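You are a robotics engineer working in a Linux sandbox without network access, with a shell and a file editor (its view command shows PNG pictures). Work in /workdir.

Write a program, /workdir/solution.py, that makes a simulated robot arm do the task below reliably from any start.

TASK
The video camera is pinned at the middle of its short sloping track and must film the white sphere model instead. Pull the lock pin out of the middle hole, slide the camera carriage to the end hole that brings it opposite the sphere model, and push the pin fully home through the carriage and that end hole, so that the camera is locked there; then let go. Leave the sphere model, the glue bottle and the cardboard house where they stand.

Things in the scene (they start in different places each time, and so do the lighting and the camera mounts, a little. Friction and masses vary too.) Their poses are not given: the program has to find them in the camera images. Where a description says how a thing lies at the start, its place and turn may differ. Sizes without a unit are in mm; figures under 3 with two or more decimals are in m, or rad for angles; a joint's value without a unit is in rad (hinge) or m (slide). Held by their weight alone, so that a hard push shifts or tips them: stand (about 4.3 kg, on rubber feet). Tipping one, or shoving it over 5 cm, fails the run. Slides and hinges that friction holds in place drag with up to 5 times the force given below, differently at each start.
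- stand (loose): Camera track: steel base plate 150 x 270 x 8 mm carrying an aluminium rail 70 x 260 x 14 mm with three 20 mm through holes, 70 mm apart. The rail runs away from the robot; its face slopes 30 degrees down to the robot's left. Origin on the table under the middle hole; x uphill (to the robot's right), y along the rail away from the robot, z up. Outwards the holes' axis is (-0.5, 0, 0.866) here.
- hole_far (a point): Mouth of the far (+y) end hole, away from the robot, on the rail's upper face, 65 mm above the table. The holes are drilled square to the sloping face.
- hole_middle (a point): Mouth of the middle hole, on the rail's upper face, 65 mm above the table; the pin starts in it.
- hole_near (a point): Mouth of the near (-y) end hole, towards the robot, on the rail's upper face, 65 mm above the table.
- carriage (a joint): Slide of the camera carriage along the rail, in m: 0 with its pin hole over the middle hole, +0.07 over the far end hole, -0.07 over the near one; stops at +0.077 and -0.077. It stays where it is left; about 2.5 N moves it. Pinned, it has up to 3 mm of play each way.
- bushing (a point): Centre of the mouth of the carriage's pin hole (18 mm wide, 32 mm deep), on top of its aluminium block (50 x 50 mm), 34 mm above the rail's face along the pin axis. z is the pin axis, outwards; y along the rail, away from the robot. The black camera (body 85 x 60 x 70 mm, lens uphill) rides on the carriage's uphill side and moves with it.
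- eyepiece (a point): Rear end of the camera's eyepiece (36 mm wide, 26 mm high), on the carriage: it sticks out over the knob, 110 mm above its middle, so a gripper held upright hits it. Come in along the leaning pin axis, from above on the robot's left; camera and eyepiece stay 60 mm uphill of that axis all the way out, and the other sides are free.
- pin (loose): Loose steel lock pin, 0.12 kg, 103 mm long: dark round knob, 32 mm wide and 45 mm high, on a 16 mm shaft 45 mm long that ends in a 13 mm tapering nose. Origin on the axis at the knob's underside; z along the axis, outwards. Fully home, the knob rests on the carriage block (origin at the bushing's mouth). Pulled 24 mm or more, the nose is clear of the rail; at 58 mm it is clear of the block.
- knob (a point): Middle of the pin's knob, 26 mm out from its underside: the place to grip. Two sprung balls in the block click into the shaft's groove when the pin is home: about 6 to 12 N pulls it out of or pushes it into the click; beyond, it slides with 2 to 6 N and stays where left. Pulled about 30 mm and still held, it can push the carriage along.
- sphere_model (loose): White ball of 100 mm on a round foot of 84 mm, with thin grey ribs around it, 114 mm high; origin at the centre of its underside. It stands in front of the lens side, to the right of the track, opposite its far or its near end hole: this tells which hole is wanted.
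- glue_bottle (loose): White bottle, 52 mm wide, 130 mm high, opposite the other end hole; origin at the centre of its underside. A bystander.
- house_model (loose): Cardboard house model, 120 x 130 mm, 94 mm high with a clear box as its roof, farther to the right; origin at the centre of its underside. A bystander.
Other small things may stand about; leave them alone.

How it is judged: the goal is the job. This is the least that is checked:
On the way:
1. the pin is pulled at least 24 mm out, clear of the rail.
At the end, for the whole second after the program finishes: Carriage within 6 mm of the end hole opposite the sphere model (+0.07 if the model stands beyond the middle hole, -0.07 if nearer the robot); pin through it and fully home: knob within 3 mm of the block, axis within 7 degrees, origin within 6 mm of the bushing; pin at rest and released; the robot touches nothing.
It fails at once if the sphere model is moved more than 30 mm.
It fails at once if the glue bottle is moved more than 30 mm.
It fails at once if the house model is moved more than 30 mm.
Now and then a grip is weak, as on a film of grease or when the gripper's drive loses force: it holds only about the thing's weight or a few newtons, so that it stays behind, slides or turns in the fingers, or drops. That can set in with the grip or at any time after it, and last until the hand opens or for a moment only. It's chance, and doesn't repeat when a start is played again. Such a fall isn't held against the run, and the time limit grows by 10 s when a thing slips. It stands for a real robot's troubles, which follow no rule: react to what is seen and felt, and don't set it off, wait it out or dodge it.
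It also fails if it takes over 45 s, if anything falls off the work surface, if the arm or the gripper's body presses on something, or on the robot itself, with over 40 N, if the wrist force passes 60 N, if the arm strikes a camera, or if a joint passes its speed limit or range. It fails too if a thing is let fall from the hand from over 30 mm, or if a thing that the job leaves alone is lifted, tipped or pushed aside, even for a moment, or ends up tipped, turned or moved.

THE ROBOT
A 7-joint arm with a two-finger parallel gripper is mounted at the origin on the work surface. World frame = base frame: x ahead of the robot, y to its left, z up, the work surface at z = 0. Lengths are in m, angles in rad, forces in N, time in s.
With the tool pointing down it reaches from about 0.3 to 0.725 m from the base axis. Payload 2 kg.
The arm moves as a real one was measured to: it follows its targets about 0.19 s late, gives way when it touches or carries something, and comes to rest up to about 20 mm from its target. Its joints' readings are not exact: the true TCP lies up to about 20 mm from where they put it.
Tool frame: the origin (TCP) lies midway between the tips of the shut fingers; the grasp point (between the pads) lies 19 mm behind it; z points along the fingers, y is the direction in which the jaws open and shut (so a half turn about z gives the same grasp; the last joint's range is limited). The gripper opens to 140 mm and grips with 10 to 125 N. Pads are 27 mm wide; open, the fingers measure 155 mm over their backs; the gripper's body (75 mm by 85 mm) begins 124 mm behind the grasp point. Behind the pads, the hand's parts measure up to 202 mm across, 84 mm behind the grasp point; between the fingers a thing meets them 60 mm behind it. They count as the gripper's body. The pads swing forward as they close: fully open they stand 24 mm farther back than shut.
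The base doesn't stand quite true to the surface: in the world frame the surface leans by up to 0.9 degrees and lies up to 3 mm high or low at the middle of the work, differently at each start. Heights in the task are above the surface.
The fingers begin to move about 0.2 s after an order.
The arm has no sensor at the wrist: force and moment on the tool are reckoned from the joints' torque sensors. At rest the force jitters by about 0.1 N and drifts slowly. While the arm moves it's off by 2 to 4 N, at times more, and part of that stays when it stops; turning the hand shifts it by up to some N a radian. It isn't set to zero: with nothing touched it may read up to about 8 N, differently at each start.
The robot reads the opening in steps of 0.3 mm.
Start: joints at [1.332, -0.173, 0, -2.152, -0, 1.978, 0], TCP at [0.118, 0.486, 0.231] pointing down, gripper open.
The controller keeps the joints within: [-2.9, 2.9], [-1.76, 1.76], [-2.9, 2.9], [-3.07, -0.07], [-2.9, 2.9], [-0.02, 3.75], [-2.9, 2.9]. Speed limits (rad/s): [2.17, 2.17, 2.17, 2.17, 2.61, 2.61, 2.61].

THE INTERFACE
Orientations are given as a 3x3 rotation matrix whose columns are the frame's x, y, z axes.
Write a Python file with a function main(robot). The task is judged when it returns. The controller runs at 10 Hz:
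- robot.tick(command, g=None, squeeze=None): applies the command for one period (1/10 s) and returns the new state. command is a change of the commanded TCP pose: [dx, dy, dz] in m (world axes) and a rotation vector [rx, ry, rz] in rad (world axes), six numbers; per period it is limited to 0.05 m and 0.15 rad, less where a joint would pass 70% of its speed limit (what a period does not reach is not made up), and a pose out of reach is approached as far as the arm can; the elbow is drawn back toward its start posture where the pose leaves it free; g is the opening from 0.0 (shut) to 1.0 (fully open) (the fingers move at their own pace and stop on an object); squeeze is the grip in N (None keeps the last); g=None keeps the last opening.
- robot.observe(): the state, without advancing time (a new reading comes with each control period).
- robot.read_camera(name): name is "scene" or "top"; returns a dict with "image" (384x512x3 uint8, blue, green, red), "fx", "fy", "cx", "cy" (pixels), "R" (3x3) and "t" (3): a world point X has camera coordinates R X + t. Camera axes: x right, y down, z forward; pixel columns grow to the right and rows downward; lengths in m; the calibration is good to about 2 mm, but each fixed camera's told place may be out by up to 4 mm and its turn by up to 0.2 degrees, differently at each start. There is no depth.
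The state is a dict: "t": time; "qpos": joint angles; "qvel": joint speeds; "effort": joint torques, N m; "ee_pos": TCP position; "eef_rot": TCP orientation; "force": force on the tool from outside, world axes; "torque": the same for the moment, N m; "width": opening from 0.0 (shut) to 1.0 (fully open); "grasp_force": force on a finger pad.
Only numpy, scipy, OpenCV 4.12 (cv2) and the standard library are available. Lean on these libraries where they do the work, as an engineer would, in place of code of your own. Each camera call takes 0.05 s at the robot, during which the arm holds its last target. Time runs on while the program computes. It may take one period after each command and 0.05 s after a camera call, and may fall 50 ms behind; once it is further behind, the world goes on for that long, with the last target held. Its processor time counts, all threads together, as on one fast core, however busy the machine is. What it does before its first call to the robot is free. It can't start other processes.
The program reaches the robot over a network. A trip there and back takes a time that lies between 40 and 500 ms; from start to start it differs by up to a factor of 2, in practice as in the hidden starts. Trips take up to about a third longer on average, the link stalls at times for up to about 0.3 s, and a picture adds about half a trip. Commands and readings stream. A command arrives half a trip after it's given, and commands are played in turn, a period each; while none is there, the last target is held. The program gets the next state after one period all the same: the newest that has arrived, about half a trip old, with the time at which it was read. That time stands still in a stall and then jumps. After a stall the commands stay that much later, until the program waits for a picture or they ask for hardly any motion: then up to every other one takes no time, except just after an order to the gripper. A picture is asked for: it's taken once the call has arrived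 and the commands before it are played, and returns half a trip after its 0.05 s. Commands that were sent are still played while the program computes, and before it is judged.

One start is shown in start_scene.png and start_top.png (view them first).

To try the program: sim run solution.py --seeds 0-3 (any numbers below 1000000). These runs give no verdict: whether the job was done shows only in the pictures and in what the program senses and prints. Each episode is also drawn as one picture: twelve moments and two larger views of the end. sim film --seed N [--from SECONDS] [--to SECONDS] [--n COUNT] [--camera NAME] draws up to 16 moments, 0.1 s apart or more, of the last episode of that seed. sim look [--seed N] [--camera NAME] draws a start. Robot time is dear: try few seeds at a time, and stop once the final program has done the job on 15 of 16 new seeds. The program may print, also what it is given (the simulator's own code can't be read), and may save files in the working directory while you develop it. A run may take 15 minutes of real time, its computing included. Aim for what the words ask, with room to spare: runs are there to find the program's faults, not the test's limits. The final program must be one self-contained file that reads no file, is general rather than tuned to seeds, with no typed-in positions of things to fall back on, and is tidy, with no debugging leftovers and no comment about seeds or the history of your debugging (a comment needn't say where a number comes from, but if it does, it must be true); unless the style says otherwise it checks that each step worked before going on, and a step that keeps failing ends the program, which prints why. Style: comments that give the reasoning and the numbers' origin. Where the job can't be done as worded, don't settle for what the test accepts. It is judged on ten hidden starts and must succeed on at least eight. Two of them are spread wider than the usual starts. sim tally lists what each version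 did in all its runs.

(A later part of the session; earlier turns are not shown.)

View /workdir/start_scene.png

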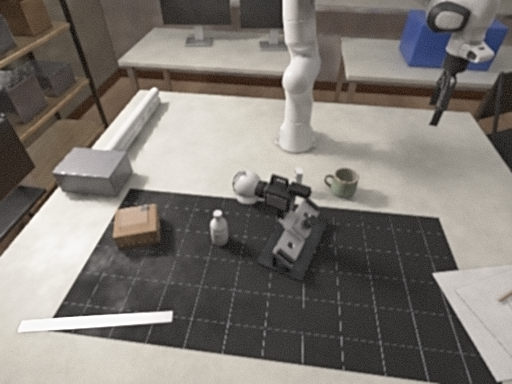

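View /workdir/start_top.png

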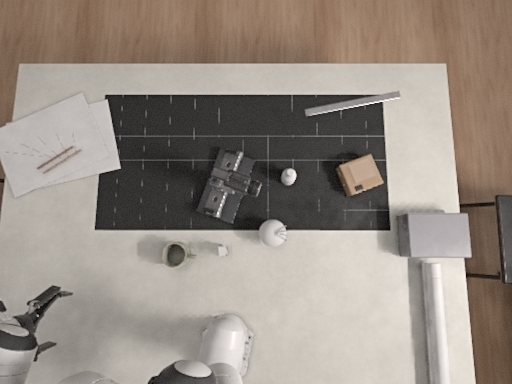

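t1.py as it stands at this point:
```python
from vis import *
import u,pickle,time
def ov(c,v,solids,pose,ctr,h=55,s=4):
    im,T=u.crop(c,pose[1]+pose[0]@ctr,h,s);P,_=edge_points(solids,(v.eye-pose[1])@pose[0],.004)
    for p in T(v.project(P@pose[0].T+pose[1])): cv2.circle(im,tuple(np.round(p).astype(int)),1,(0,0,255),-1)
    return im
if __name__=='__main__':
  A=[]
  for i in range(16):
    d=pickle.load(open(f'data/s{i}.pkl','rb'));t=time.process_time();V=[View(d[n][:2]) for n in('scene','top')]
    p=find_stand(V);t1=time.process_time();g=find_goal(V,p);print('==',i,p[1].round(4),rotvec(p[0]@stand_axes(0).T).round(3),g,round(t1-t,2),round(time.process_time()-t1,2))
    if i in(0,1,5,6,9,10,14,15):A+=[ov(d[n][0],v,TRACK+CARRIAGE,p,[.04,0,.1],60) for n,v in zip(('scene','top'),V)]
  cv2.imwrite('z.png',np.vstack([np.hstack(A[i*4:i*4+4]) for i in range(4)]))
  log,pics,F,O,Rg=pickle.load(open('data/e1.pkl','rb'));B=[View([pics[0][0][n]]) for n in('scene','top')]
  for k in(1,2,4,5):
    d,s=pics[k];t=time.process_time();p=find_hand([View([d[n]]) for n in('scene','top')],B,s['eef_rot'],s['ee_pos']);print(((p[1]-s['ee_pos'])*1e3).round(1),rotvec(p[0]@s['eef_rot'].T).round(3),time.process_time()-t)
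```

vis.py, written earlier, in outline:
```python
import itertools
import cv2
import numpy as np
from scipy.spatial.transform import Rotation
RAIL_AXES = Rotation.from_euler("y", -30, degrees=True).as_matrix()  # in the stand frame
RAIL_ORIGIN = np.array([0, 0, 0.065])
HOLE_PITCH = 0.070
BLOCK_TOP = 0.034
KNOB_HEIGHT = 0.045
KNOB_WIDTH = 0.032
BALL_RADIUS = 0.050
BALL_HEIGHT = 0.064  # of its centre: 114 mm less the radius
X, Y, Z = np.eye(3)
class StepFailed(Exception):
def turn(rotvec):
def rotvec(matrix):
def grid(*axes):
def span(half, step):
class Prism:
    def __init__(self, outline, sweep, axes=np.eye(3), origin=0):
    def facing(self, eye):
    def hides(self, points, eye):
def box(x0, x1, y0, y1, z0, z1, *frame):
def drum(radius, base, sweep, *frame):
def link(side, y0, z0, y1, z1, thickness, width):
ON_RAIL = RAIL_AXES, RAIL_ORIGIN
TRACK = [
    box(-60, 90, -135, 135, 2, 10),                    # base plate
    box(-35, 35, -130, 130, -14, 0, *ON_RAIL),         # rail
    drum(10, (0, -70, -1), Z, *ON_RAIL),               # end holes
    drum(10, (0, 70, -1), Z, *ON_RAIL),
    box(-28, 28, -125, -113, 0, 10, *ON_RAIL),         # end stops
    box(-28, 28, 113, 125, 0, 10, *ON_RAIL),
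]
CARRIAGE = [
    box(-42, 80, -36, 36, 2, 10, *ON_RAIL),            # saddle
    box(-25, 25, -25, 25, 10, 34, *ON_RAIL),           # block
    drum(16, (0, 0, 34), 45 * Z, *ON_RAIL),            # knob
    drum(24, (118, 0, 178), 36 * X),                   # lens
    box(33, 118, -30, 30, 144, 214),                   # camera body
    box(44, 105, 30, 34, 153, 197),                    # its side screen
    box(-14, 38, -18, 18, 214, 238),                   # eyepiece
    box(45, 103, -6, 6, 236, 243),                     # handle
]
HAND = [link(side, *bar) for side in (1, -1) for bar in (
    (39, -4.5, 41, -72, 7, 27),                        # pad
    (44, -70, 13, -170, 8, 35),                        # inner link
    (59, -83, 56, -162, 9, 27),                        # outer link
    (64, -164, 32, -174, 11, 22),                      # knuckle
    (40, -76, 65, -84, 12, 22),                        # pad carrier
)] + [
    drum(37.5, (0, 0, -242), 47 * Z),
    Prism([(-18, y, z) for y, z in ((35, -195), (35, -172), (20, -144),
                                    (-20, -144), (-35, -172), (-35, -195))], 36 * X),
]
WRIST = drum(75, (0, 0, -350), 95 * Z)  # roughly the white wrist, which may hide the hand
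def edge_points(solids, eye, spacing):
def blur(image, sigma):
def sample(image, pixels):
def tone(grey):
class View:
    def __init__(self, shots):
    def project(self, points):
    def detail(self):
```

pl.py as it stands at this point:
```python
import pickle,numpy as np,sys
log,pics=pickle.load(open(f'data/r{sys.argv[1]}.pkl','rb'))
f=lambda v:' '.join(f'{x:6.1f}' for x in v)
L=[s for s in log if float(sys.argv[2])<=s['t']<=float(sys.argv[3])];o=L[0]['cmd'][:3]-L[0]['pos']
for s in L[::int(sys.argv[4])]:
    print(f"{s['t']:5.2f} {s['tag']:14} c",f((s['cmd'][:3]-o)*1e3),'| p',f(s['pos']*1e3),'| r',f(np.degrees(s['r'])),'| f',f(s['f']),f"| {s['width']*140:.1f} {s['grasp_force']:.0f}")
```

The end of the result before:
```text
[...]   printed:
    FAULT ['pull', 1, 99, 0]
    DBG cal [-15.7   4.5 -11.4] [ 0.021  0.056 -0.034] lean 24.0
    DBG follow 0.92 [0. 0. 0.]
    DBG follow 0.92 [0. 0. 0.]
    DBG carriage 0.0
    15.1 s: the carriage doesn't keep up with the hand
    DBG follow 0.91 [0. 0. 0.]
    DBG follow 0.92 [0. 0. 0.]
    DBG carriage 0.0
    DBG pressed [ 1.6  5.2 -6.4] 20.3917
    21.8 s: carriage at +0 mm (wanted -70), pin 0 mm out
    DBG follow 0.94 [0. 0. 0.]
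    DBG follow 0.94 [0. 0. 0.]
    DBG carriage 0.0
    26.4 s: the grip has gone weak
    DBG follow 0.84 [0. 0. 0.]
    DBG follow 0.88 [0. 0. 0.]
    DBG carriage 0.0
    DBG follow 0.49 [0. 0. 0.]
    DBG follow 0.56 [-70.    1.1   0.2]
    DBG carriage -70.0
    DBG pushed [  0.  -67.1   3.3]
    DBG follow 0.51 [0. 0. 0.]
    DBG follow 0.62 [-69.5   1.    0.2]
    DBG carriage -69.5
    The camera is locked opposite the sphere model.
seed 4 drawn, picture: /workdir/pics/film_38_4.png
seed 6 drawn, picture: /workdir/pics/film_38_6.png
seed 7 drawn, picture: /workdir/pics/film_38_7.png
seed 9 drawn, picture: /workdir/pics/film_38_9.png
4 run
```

```bash
cd /workdir; cat > t6.py <<'E'
from t1 import *
import vis,sys
A=[];r0=vis.refine
for i in sys.argv[1:]:
    log,pics=pickle.load(open(f'data/{i}.pkl','rb'));B=[View([p[1] for p in pics[:2]]),View([p[1] for p in pics[2:4]])]
    k=7 if i[0]=='a' else 4
    V=[View([pics[k][1]]),View([pics[k+1][1],pics[k+2][1]])];s=log[pics[k][2]];o=[]
    for sp in (.001,.003,.006,.015):
        vis.refine=lambda a,b,c:r0(a,b,[sp]*3);vis.print=lambda *a:o.append(f'{a[1]:.2f} {a[2]}') if not o else 0
        p=find_hand(V,B,s['eef_rot'],s['ee_pos']);o.append(f"{((p[1]-s['ee_pos'])*1e3).round().astype(int)}{(rotvec(p[0]@s['eef_rot'].T)*1e3).round().astype(int)}")
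    print(i,*o,sep=' | ')
    A+=[ov(dict(pics[k+j][1],image=np.dstack([V[j].grey]*3)),V[j],HAND,p,[0,0,-.11],60) for j in(0,1)]+[u.crop(dict(pics[k+1][1],image=np.dstack([g]*3)),p[1]-.11*p[0][:,2],60,4)[0] for g in (V[1].grey,(V[1].grey-B[1].grey)*4+80)]
cv2.imwrite('z.png',np.vstack([np.hstack(A[i*4:i*4+4]) for i in range(3)]))
E
OPENBLAS_NUM_THREADS=1 python3 t6.py r9 r4 r6 r7 r1 a1 r2 a2 a0 r5 r10 r15
```

View /workdir/z.png

```text
r9 | 0.32 [-3.  3. -6.] | [-4  2 -5][ 0  0 -1] | [-4  2 -5][-6 -4 -6] | [-7  2 -7][  3  11 -17] | [-16   5 -11][ 21  56 -34]
r4 | 0.35 [-9.  3. -9.] | [-9  4 -8][0 1 0] | [-10   4  -8][0 7 3] | [-11   5  -9][ 1 21 14] | [-10   5  -8][-1 26 20]
r6 | 0.37 [ -9.   3. -12.] | [-11   4 -13][1 0 0] | [-10   4 -13][ 1 -1  3] | [-10   4 -13][ 0 -3  5] | [-10   4 -13][-1 -1  7]
r7 | 0.38 [-9.  3. -9.] | [ -9   4 -10][0 0 0] | [-10   5 -11][0 6 2] | [-10   5 -10][2 9 2] | [-11   5 -11][ 5 19  5]
r1 | 0.36 [ -6.   0. -12.] | [ -8   2 -13][-2  1 -1] | [ -9   2 -14][-3  9  0] | [-10   1 -14][-6 17  1] | [ -8   1 -13][-10  13   9]
a1 | 0.39 [ -6.   0. -12.] | [ -7   2 -12][-1  1  0] | [ -7   1 -13][-2  1 -2] | [ -8   2 -13][-1 12  0] | [-10   3 -15][ 8 32  7]
r2 | 0.37 [-3.  0. -9.] | [-4  2 -9][0 0 1] | [ -4   2 -10][1 6 3] | [ -4   2 -10][0 8 5] | [-4  2 -9][-1  9  7]
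a2 | 0.34 [-3.  0. -9.] | [ -3   2 -11][0 0 1] | [ -3   2 -10][-5  2  3] | [ -2   2 -10][-6  3  8] | [ -3   2 -10][-1 16  9]
a0 | 0.34 [-3.  0. -3.] | [-2  2 -3][1 1 0] | [-3  3 -3][5 6 4] | [-4  3 -3][ 7 16  9] | [-5  4 -4][10 28 18]
r5 | 0.37 [-9.  0. -9.] | [-10   1  -9][ 0  0 -1] | [-11   1 -10][ 3  3 -9] | [-11   1  -9][  6   5 -14] | [-13   2 -10][ 14  16 -20]
r10 | 0.39 [ -6.   6. -12.] | [ -6   6 -10][0 0 0] | [ -6   6 -10][2 2 2] | [ -7   7 -11][ 8 12 -1] | [ -8   7 -11][ 6 23 10]
r15 | 0.40 [ -9.   3. -15.] | [-10   3 -16][-1  2 -2] | [-12   3 -16][ 2 12 -9] | [-12   3 -17][  9  23 -12] | [-13   3 -18][ 21  31 -19]
```

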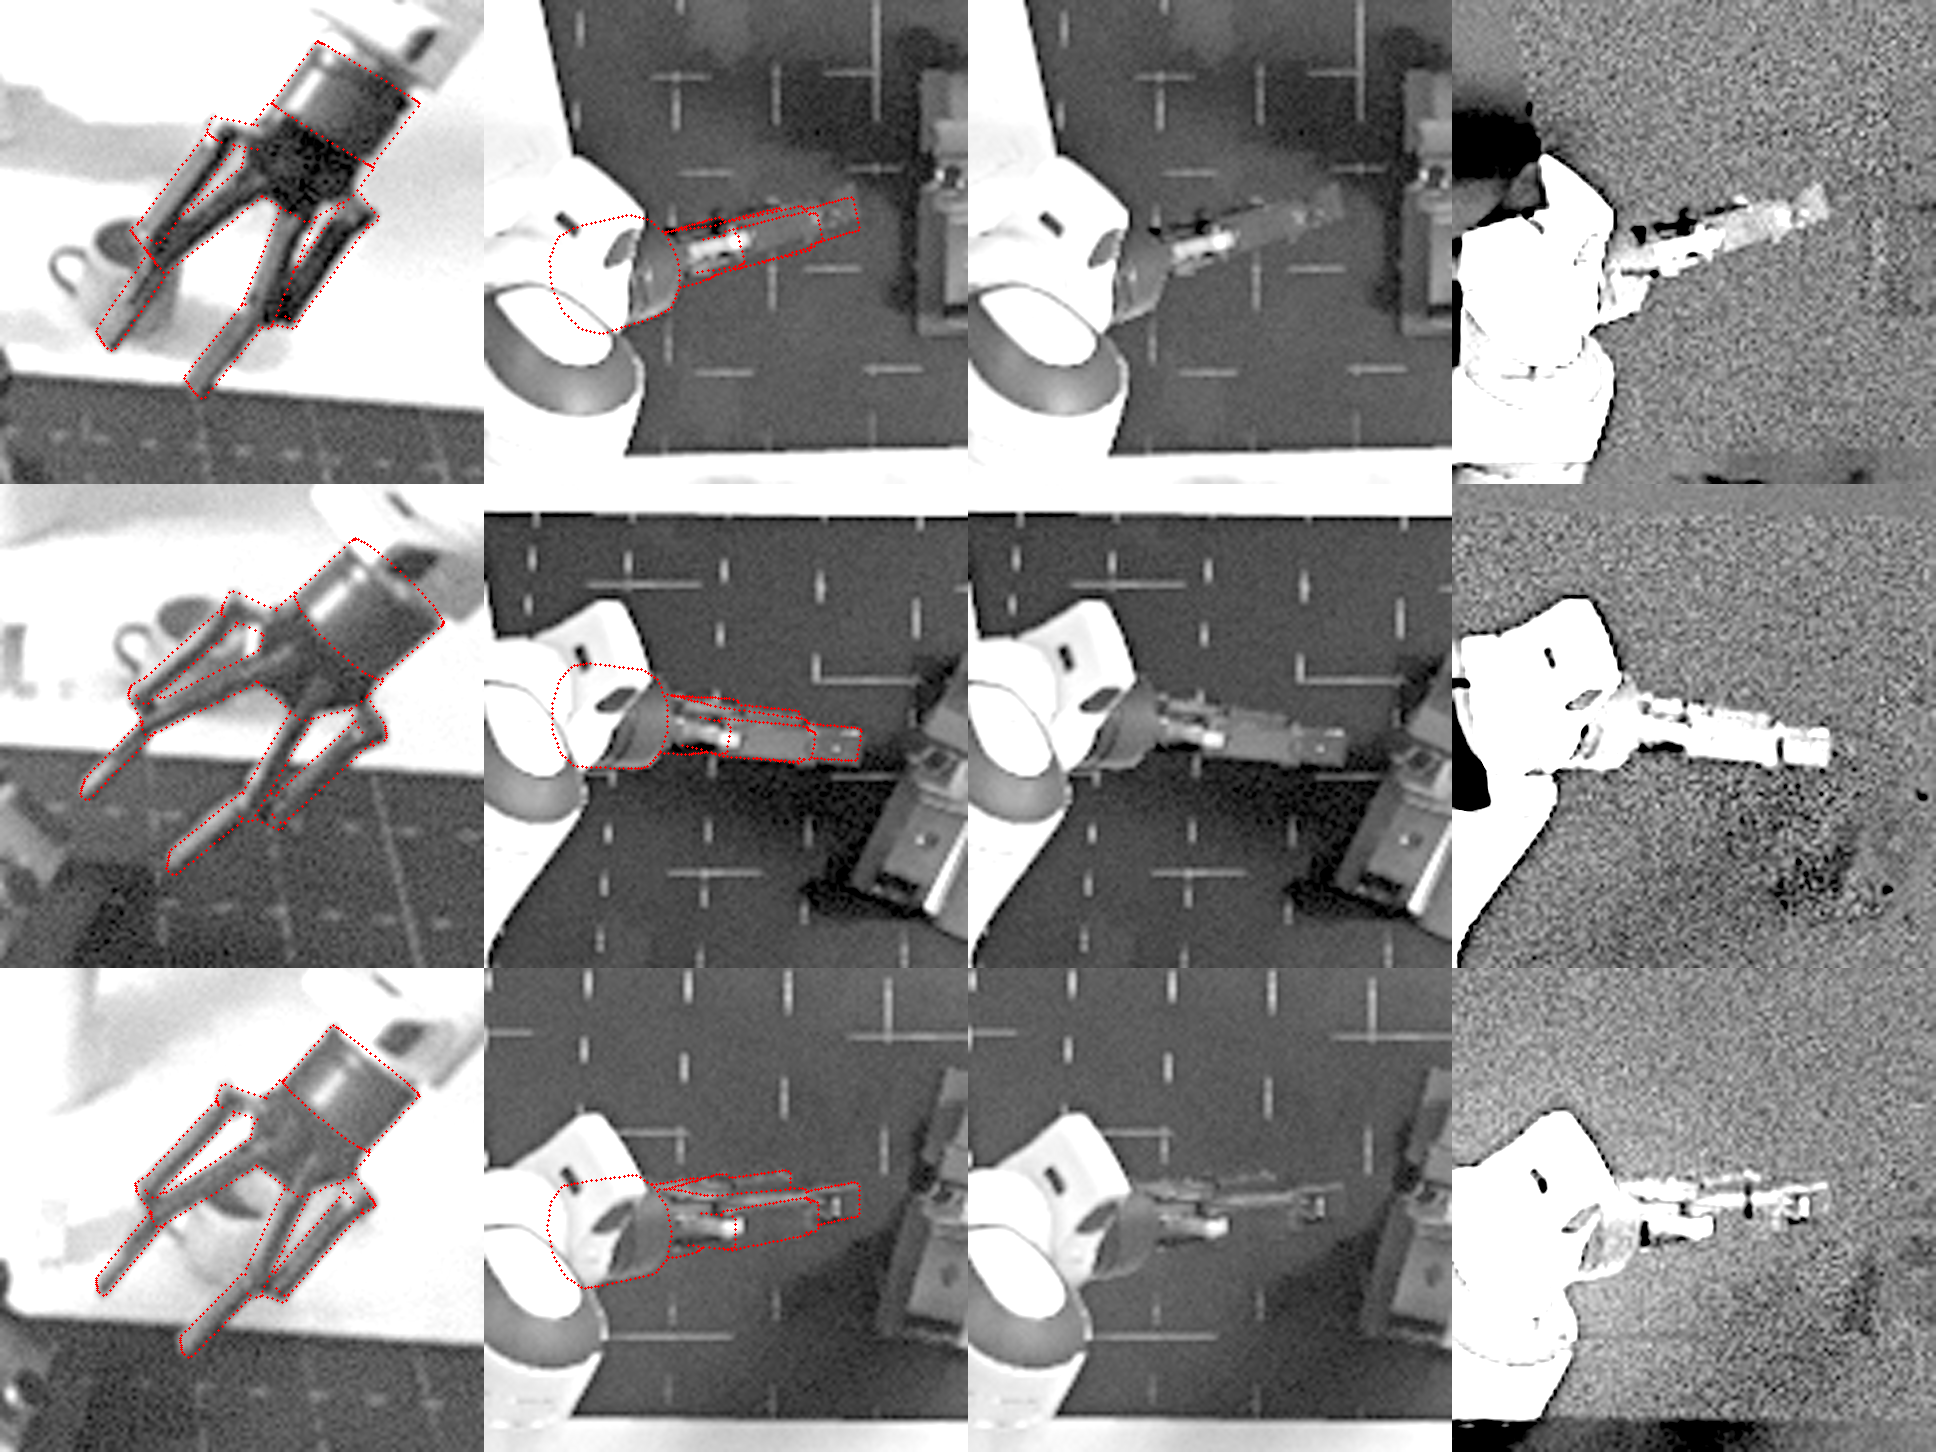

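```bash
cd /workdir; sed -i 's/\[0.015\] \* 3/[0.003] * 3/' vis.py; cat > t7.py <<'E'
from t1 import *
import sys
for i in sys.argv[1:]:
    log,pics=pickle.load(open(f'data/{i}.pkl','rb'));B=[View([p[1] for p in pics[:2]]),View([p[1] for p in pics[2:4]])]
    k=7 if i[0]=='a' else 4
    V=[View([pics[k][1]]),View([pics[k+1][1],pics[k+2][1]])];s=log[pics[k][2]];r=span(.033,.003);G=grid(r,r,r);O=s['ee_pos']+G
    m=lambda v:v.edge_match(HAND,s['eef_rot'],O);a,b,c=m(V[0]),m(V[1]),m(B[1]);out=i
    D=View([pics[k+1][1]]);D.grey=np.clip(60*(V[1].grey+20)/(B[1].grey+20)-20,0,255);d=m(D)
    for sc in (a+b,a+b-.5*c,a+(b+d)/2,a+b+d):
        j=sc.argmax();far=np.linalg.norm(G-G[j],axis=1)>.011;j2=np.where(far,sc,-1).argmax();out+=f' | {(G[j]*1e3).round().astype(int)} {sc[j]-sc[j2]:.2f} {(G[j2]*1e3).round().astype(int)}'
    print(out)
E
OPENBLAS_NUM_THREADS=1 python3 t7.py r9 r4 r6 r7 r1 a1 r2 a2 a0 r5 r10 r15
```

```text
r9 | [-3  3 -6] 0.11 [-12   6 -12] | [-3  3 -6] 0.09 [-12   6 -12] | [-3  3 -6] 0.13 [-12   6 -12] | [-3  3 -6] 0.21 [ 0 -6  0]
r4 | [-9  3 -9] 0.10 [-33   9 -30] | [-9  3 -9] 0.10 [-33   9 -30] | [-9  3 -9] 0.12 [-30   9 -27] | [-9  3 -9] 0.22 [ -6   6 -21]
r6 | [ -9   3 -12] 0.15 [-30   9 -27] | [ -9   3 -12] 0.15 [-30   9 -27] | [ -9   3 -12] 0.14 [-27   6 -24] | [ -9   3 -12] 0.21 [-3  0 -3]
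r7 | [-9  3 -9] 0.15 [-33  15 -27] | [-9  3 -9] 0.13 [-33  15 -27] | [-9  3 -9] 0.16 [-33  15 -27] | [-9  3 -9] 0.27 [-12  12  -3]
r1 | [ -6   0 -12] 0.06 [-12   6  -3] | [ -6  -3 -12] 0.07 [-12   6  -3] | [ -6  -3 -12] 0.06 [-12   6  -3] | [-12   6  -3] 0.01 [ -6   0 -12]
a1 | [ -6   0 -12] 0.08 [-12   6   0] | [ -6   0 -12] 0.08 [-12   6   0] | [ -6   0 -12] 0.07 [-12   6   0] | [-12   6   0] 0.02 [ -6   0 -12]
r2 | [-3  0 -9] 0.14 [-33  18 -33] | [-3  0 -9] 0.12 [-33  18 -33] | [-3  3 -9] 0.16 [-33  18 -33] | [-3  3 -9] 0.23 [  0   9 -18]
a2 | [-3  0 -9] 0.06 [-30  15 -30] | [-3  3 -9] 0.07 [-30  15 -30] | [-3  0 -9] 0.11 [-30  15 -30] | [-3  3 -9] 0.21 [  0   9 -18]
a0 | [-3  0 -3] 0.11 [-33  15 -27] | [-3  0 -3] 0.13 [-33  15 -27] | [0 0 0] 0.11 [-33  15 -27] | [0 0 0] 0.24 [-33  15 -27]
r5 | [-9  0 -9] 0.05 [-33  12 -24] | [-9  0 -9] 0.09 [-30   9 -21] | [-9  0 -9] 0.06 [-33  12 -24] | [-9  3 -9] 0.11 [-33  12 -24]
r10 | [ -6   6 -12] 0.17 [ 3  3 -6] | [ -6   6 -12] 0.17 [ 3  3 -6] | [ -6   6 -12] 0.12 [-30  12 -27] | [ -6   6 -12] 0.18 [ -6   3 -24]
r15 | [ -9   3 -15] 0.15 [ 0 -3 -9] | [ -9   3 -15] 0.13 [ 0 -3 -9] | [ -9   3 -15] 0.16 [ 0 -3 -9] | [ -9   6 -15] 0.21 [-6  0 -6]
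```

```bash
cd /workdir; sed -i 's/v.edge_match(HAND,/v.edge_match(HAND[:10],/; s/for sc in (a+b,a+b-.5\*c,a+(b+d)\/2,a+b+d)/for sc in (a+b,a+b-.06*((G\/.025)**2).sum(1))/' t7.py; OPENBLAS_NUM_THREADS=1 python3 t7.py r9 r4 r6 r7 r1 a1 r2 a2 a0 r5 r10 r15; python3 pl.py 4 9 26 2 | cut -c1-16,46-
```

```text
r9 | [-9  3 -9] 0.03 [ 0  0 -3] | [-6  3  0] 0.02 [ -9   3 -12]
r4 | [-9  3 -9] 0.01 [-33   9 -30] | [-9  6 -6] 0.09 [-9  6  6]
r6 | [ -9   3 -12] 0.10 [-30   9 -27] | [ -9   3 -12] 0.10 [ 0  0 -3]
r7 | [ -9   6 -12] 0.04 [-12  12  -3] | [-9  6 -9] 0.08 [-12  12   0]
r1 | [ -6  -3 -12] 0.07 [-21   6 -24] | [ -6  -3 -12] 0.08 [-12   6  -9]
a1 | [ -6   0 -12] 0.07 [-33  15 -33] | [ -6   0 -12] 0.10 [ 3 -6 -9]
r2 | [-3  0 -6] 0.12 [ -9   3 -15] | [-3  0 -6] 0.15 [-9  9 -3]
a2 | [-3  0 -9] 0.03 [-30  12 -30] | [-3  0 -9] 0.12 [-6  9 -3]
a0 | [0 0 3] 0.05 [-6  3 -6] | [0 0 3] 0.05 [-6  3 -6]
r5 | [-9  0 -9] 0.09 [-33   9 -27] | [-9  0 -9] 0.11 [-3 -3  0]
r10 | [ -9   6 -15] 0.12 [-33  12 -30] | [ -9   6 -12] 0.12 [15  3  6]
r15 | [ -9   3 -15] 0.13 [-12   9  -6] | [ -9   3 -12] 0.14 [ 0 -6 -9]
 9.00 grip       p    0.8   -5.4   68.2 | r    0.0    0.1    0.1 | f    0.3    0.3    0.1 | 56.0 0
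 9.20 grip       p    1.9   -3.5   65.9 | r   -0.0    0.1    0.0 | f    0.3   -0.2    0.6 | 56.0 0
 9.40 set_jaws   p    2.0   -2.9   64.7 | r   -0.1    0.1    0.0 | f    0.1   -0.5   -0.1 | 56.0 0
 9.59 set_jaws   p    1.8   -2.9   64.7 | r   -0.0    0.0    0.0 | f    0.4   -0.4    0.1 | 56.0 0
 9.80 set_jaws   p    0.4   -2.5   65.6 | r    0.1    0.2    0.1 | f   -0.0   -0.3    0.7 | 27.1 118
10.00 pull       p    0.4   -2.5   65.6 | r    0.1    0.2    0.2 | f    0.4   -0.4   -0.1 | 27.1 118
10.20 pull       p    0.3   -2.4   65.7 | r    0.2    0.2    0.2 | f    0.5   -0.7   -0.3 | 27.1 118
10.40 pull       p    0.2   -2.2   65.9 | r    0.1    0.2    0.2 | f    1.5   -1.3   -2.3 | 27.1 118
10.60 pull       p    0.4   -2.1   67.5 | r    0.1    0.2    0.1 | f    1.4   -1.5   -3.0 | 27.1 118
10.80 pull       p    0.7   -2.1   68.7 | r    0.1    0.1    0.0 | f   -0.1   -0.2   -7.1 | 27.1 118
11.00 pull       p    0.5   -1.9   69.3 | r    0.0   -0.0   -0.1 | f   -0.7   -0.4   -9.0 | 27.1 120
11.20 pull       p    0.3   -1.8   70.6 | r    0.1   -0.0   -0.1 | f    0.3   -1.0   -7.9 | 28.3 120
11.40 pull       p   -0.3    0.8   82.6 | r    0.5    0.1   -0.5 | f    0.4   -0.9   -6.3 | 32.2 120
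11.60 pull       p   -0.0    1.6   92.8 | r    0.7    0.1   -0.9 | f   -0.1   -0.0   -5.9 | 32.2 120
11.80 relax      p   -0.0    1.7   96.6 | r    0.8    0.0   -1.0 | f    0.7   -0.2   -3.9 | 26.5 120
12.00 relax      p    0.0    1.7   96.4 | r    0.7    0.0   -1.0 | f    0.8   -0.5   -1.7 | 26.5 119
12.20 relax      p    0.0    1.8   96.4 | r    0.7    0.0   -1.0 | f    0.7   -0.8    0.2 | 26.5 119
12.40 slide      p    0.0    1.8   96.4 | r    0.7    0.0   -1.0 | f    0.5   -0.8    0.4 | 26.5 119
12.60 slide      p    0.6    2.4   96.3 | r    0.7    0.1   -1.1 | f   -1.1   -3.2    1.4 | 26.5 119
12.80 slide      p    0.7    3.4   96.3 | r    0.6    0.3   -1.3 | f    1.6   -7.8    3.0 | 26.5 120
13.00 slide      p    1.0    6.2   96.4 | r    0.6    0.3   -1.4 | f    0.3   -8.6    2.2 | 26.5 120
13.20 slide      p    1.1   12.2   96.3 | r    0.4    0.2   -0.8 | f    0.5   -9.2    3.4 | 26.5 120
13.40 slide      p    1.2   20.8   96.3 | r    0.4    0.1   -0.5 | f    0.6   -8.6    3.2 | 26.5 120
13.60 slide      p    1.3   28.9   96.4 | r    0.4    0.1   -0.4 | f    1.3   -8.9    3.1 | 26.5 120
13.80 slide      p    1.4   37.7   96.4 | r    0.4    0.1   -0.4 | f    1.0   -8.6    2.7 | 26.5 120
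14.00 slide      p    1.4   46.4   96.4 | r    0.6    0.1   -0.3 | f    2.0   -8.4    4.2 | 26.5 120
14.20 slide      p    1.6   55.4   96.4 | r    0.6    0.1   -0.2 | f    2.6   -8.6    3.5 | 26.5 120
14.40 slide      p    1.6   62.9   96.4 | r    0.6    0.0   -0.2 | f    2.6   -8.7    3.5 | 26.5 120
14.60 slide      p    1.4   66.4   96.5 | r    0.7   -0.1   -0.3 | f    3.2   -8.1    4.3 | 26.5 120
14.80 slide      p    1.4   67.4   96.4 | r    0.7   -0.2   -0.3 | f    3.6   -8.2    4.4 | 26.5 120
15.47 slide      p    1.3   69.1   96.4 | r    0.6   -0.2   -0.3 | f    4.2   -7.4    3.4 | 26.5 120
15.68 slide      p    1.4   69.3   96.4 | r    0.4   -0.2   -0.3 | f    4.2   -7.7    3.5 | 26.5 120
15.88 slide      p    1.6   71.8   96.3 | r    0.1   -0.1   -0.1 | f    4.5   -8.6    4.7 | 26.5 120
16.07 slide      p    1.6   73.9   96.3 | r    0.1   -0.1   -0.1 | f    3.2   -8.7    3.8 | 26.5 120
16.74 relax      p    1.6   73.9   96.3 | r    0.1   -0.1   -0.1 | f    3.6   -8.8    3.8 | 26.5 120
16.94 relax      p    1.6   73.6   96.3 | r    0.1   -0.1   -0.1 | f    3.4   -7.9    2.6 | 26.5 120
17.14 relax      p    1.6   73.5   96.4 | r    0.1   -0.2   -0.1 | f    2.5   -6.6    0.8 | 26.5 120
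17.34 push       p    1.6   73.5   96.3 | r    0.1   -0.2   -0.1 | f    2.5   -6.6    1.1 | 26.5 120
17.54 push       p    1.8   73.1   95.4 | r    0.1   -0.2   -0.1 | f    1.2   -5.4    3.6 | 26.5 120
17.74 push       p    1.7   72.8   90.7 | r   -0.0   -0.3    0.0 | f    0.3   -3.6    3.9 | 26.5 120
17.94 push       p    1.4   72.7   82.0 | r   -0.2   -0.3    0.0 | f    1.2   -4.0    3.9 | 26.5 120
18.14 push       p    1.2   72.9   76.9 | r   -0.2   -0.2   -0.1 | f    4.9   -7.5   11.7 | 26.5 120
18.34 push       p    1.6   71.8   72.3 | r   -0.4   -0.2   -0.2 | f    4.5   -9.0   19.5 | 26.5 123
18.54 push       p    1.5   72.8   72.2 | r   -0.2   -0.2   -0.2 | f    3.5   -6.2   14.5 | 26.5 121
18.74 push       p    1.5   72.8   72.0 | r   -0.1   -0.1   -0.2 | f    4.6   -7.4   17.6 | 26.5 121
18.94 push       p    1.8   73.6   71.7 | r    0.4    0.3   -0.0 | f    5.4  -10.2   22.7 | 26.5 121
19.14 relax      p    1.9   73.5   71.5 | r    0.5    0.4    0.1 | f    5.0   -8.4   24.4 | 26.5 122
19.34 relax      p    1.7   73.5   72.5 | r    0.5    0.4    0.1 | f    3.0   -5.2   12.9 | 26.5 120
19.54 relax      p    1.5   73.6   72.9 | r    0.5    0.5    0.1 | f    3.1   -4.8    4.5 | 26.5 120
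19.74 set_jaws   p    1.5   73.6   72.9 | r    0.5    0.5    0.1 | f    2.9   -4.8    4.5 | 26.5 120
19.94 set_jaws   p    1.5   73.6   72.9 | r    0.5    0.5    0.1 | f    2.5   -4.7    3.2 | 27.7 93
20.14 set_jaws   p    0.6   73.7   71.0 | r    0.5    0.4    0.2 | f   -0.7    0.3   -1.5 | 56.0 0
20.82 withdraw   p    0.4   73.7   70.8 | r    0.5    0.4    0.2 | f   -0.5    0.1   -0.3 | 56.0 0
21.02 withdraw   p   -0.4   78.2   78.9 | r    1.1    0.8   -0.0 | f   -0.8   -1.3   -2.2 | 56.0 0
21.22 withdraw   p    1.7   83.5  104.9 | r    1.7    1.1   -1.2 | f   -0.1    0.0   -2.1 | 56.0 0
21.42 withdraw   p    1.6   81.4  132.9 | r    1.4    1.0   -1.3 | f   -0.4    0.4   -0.0 | 56.0 0
21.62 withdraw   p   -0.7   79.3  139.9 | r    0.9    0.5   -0.8 | f   -0.7   -0.8    0.2 | 56.0 0
21.82 withdraw   p   -2.8   80.0  139.4 | r    0.6    0.0   -0.5 | f    0.0    0.2    0.1 | 56.0 0
22.02 withdraw   p   -2.0   80.7  145.2 | r    0.4   -0.1   -0.4 | f   -0.7    0.2   -0.3 | 56.0 0
22.22 press      p   -0.9   80.5  149.8 | r    0.2    0.0   -0.3 | f   -0.8    0.3   -0.2 | 56.0 0
22.42 press      p   -1.1   80.3  149.9 | r    0.2    0.0   -0.2 | f   -0.8   -0.3    0.2 | 31.6 0
22.62 press      p   -2.0   79.9  147.0 | r    0.0   -0.2   -0.1 | f    0.0    0.0   -0.2 | 0.0 0
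22.82 press      p   -0.7   77.3  136.3 | r   -0.7   -0.8    0.0 | f    0.0    0.5    0.4 | 0.0 0
23.02 press      p   -0.7   78.1  123.8 | r   -1.0   -1.0    0.3 | f   -0.3    0.1    0.3 | 0.0 0
23.22 press      p   -2.6   80.7  110.8 | r   -0.8   -0.9    0.9 | f    0.4   -0.6    0.5 | 0.0 0
23.42 press      p   -4.1   82.6  106.4 | r   -0.3   -0.2    1.1 | f    1.7   -1.8    6.5 | 0.0 3
23.62 press      p   -2.8   81.4  105.8 | r   -0.1    0.5    0.8 | f    0.4   -0.4    8.1 | 0.0 5
23.82 press      p   -2.5   81.4  105.4 | r    0.3    0.9    0.6 | f    1.4   -2.3   13.0 | 0.0 8
24.02 press      p   -2.6   80.9  105.1 | r    0.9    1.0    0.5 | f    1.8   -4.1   18.4 | 0.0 10
24.22 press      p   -2.5   80.6  104.8 | r    0.9    1.0    0.5 | f    1.8   -2.7   21.0 | 0.0 11
24.42 relax      p   -2.5   80.7  104.8 | r    0.9    1.0    0.5 | f    1.7   -2.6   21.4 | 0.0 11
24.62 relax      p   -2.5   81.0  106.2 | r    0.9    1.1    0.5 | f    0.4   -1.4   10.2 | 0.0 4
24.82 relax      p   -2.9   81.1  107.0 | r    1.0    1.1    0.6 | f    0.2   -0.5    1.1 | 0.0 0
25.02 press      p   -2.9   81.1  107.0 | r    1.0    1.1    0.6 | f   -0.0   -0.6    0.6 | 0.0 1
25.22 press      p   -1.0   79.6  107.7 | r    0.6    0.7    0.5 | f    0.1   -0.1   -0.6 | -0.0 0
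25.42 press      p    1.7   77.8  119.9 | r   -0.0    0.2    0.2 | f    0.5   -0.2   -1.5 | -0.0 0
```

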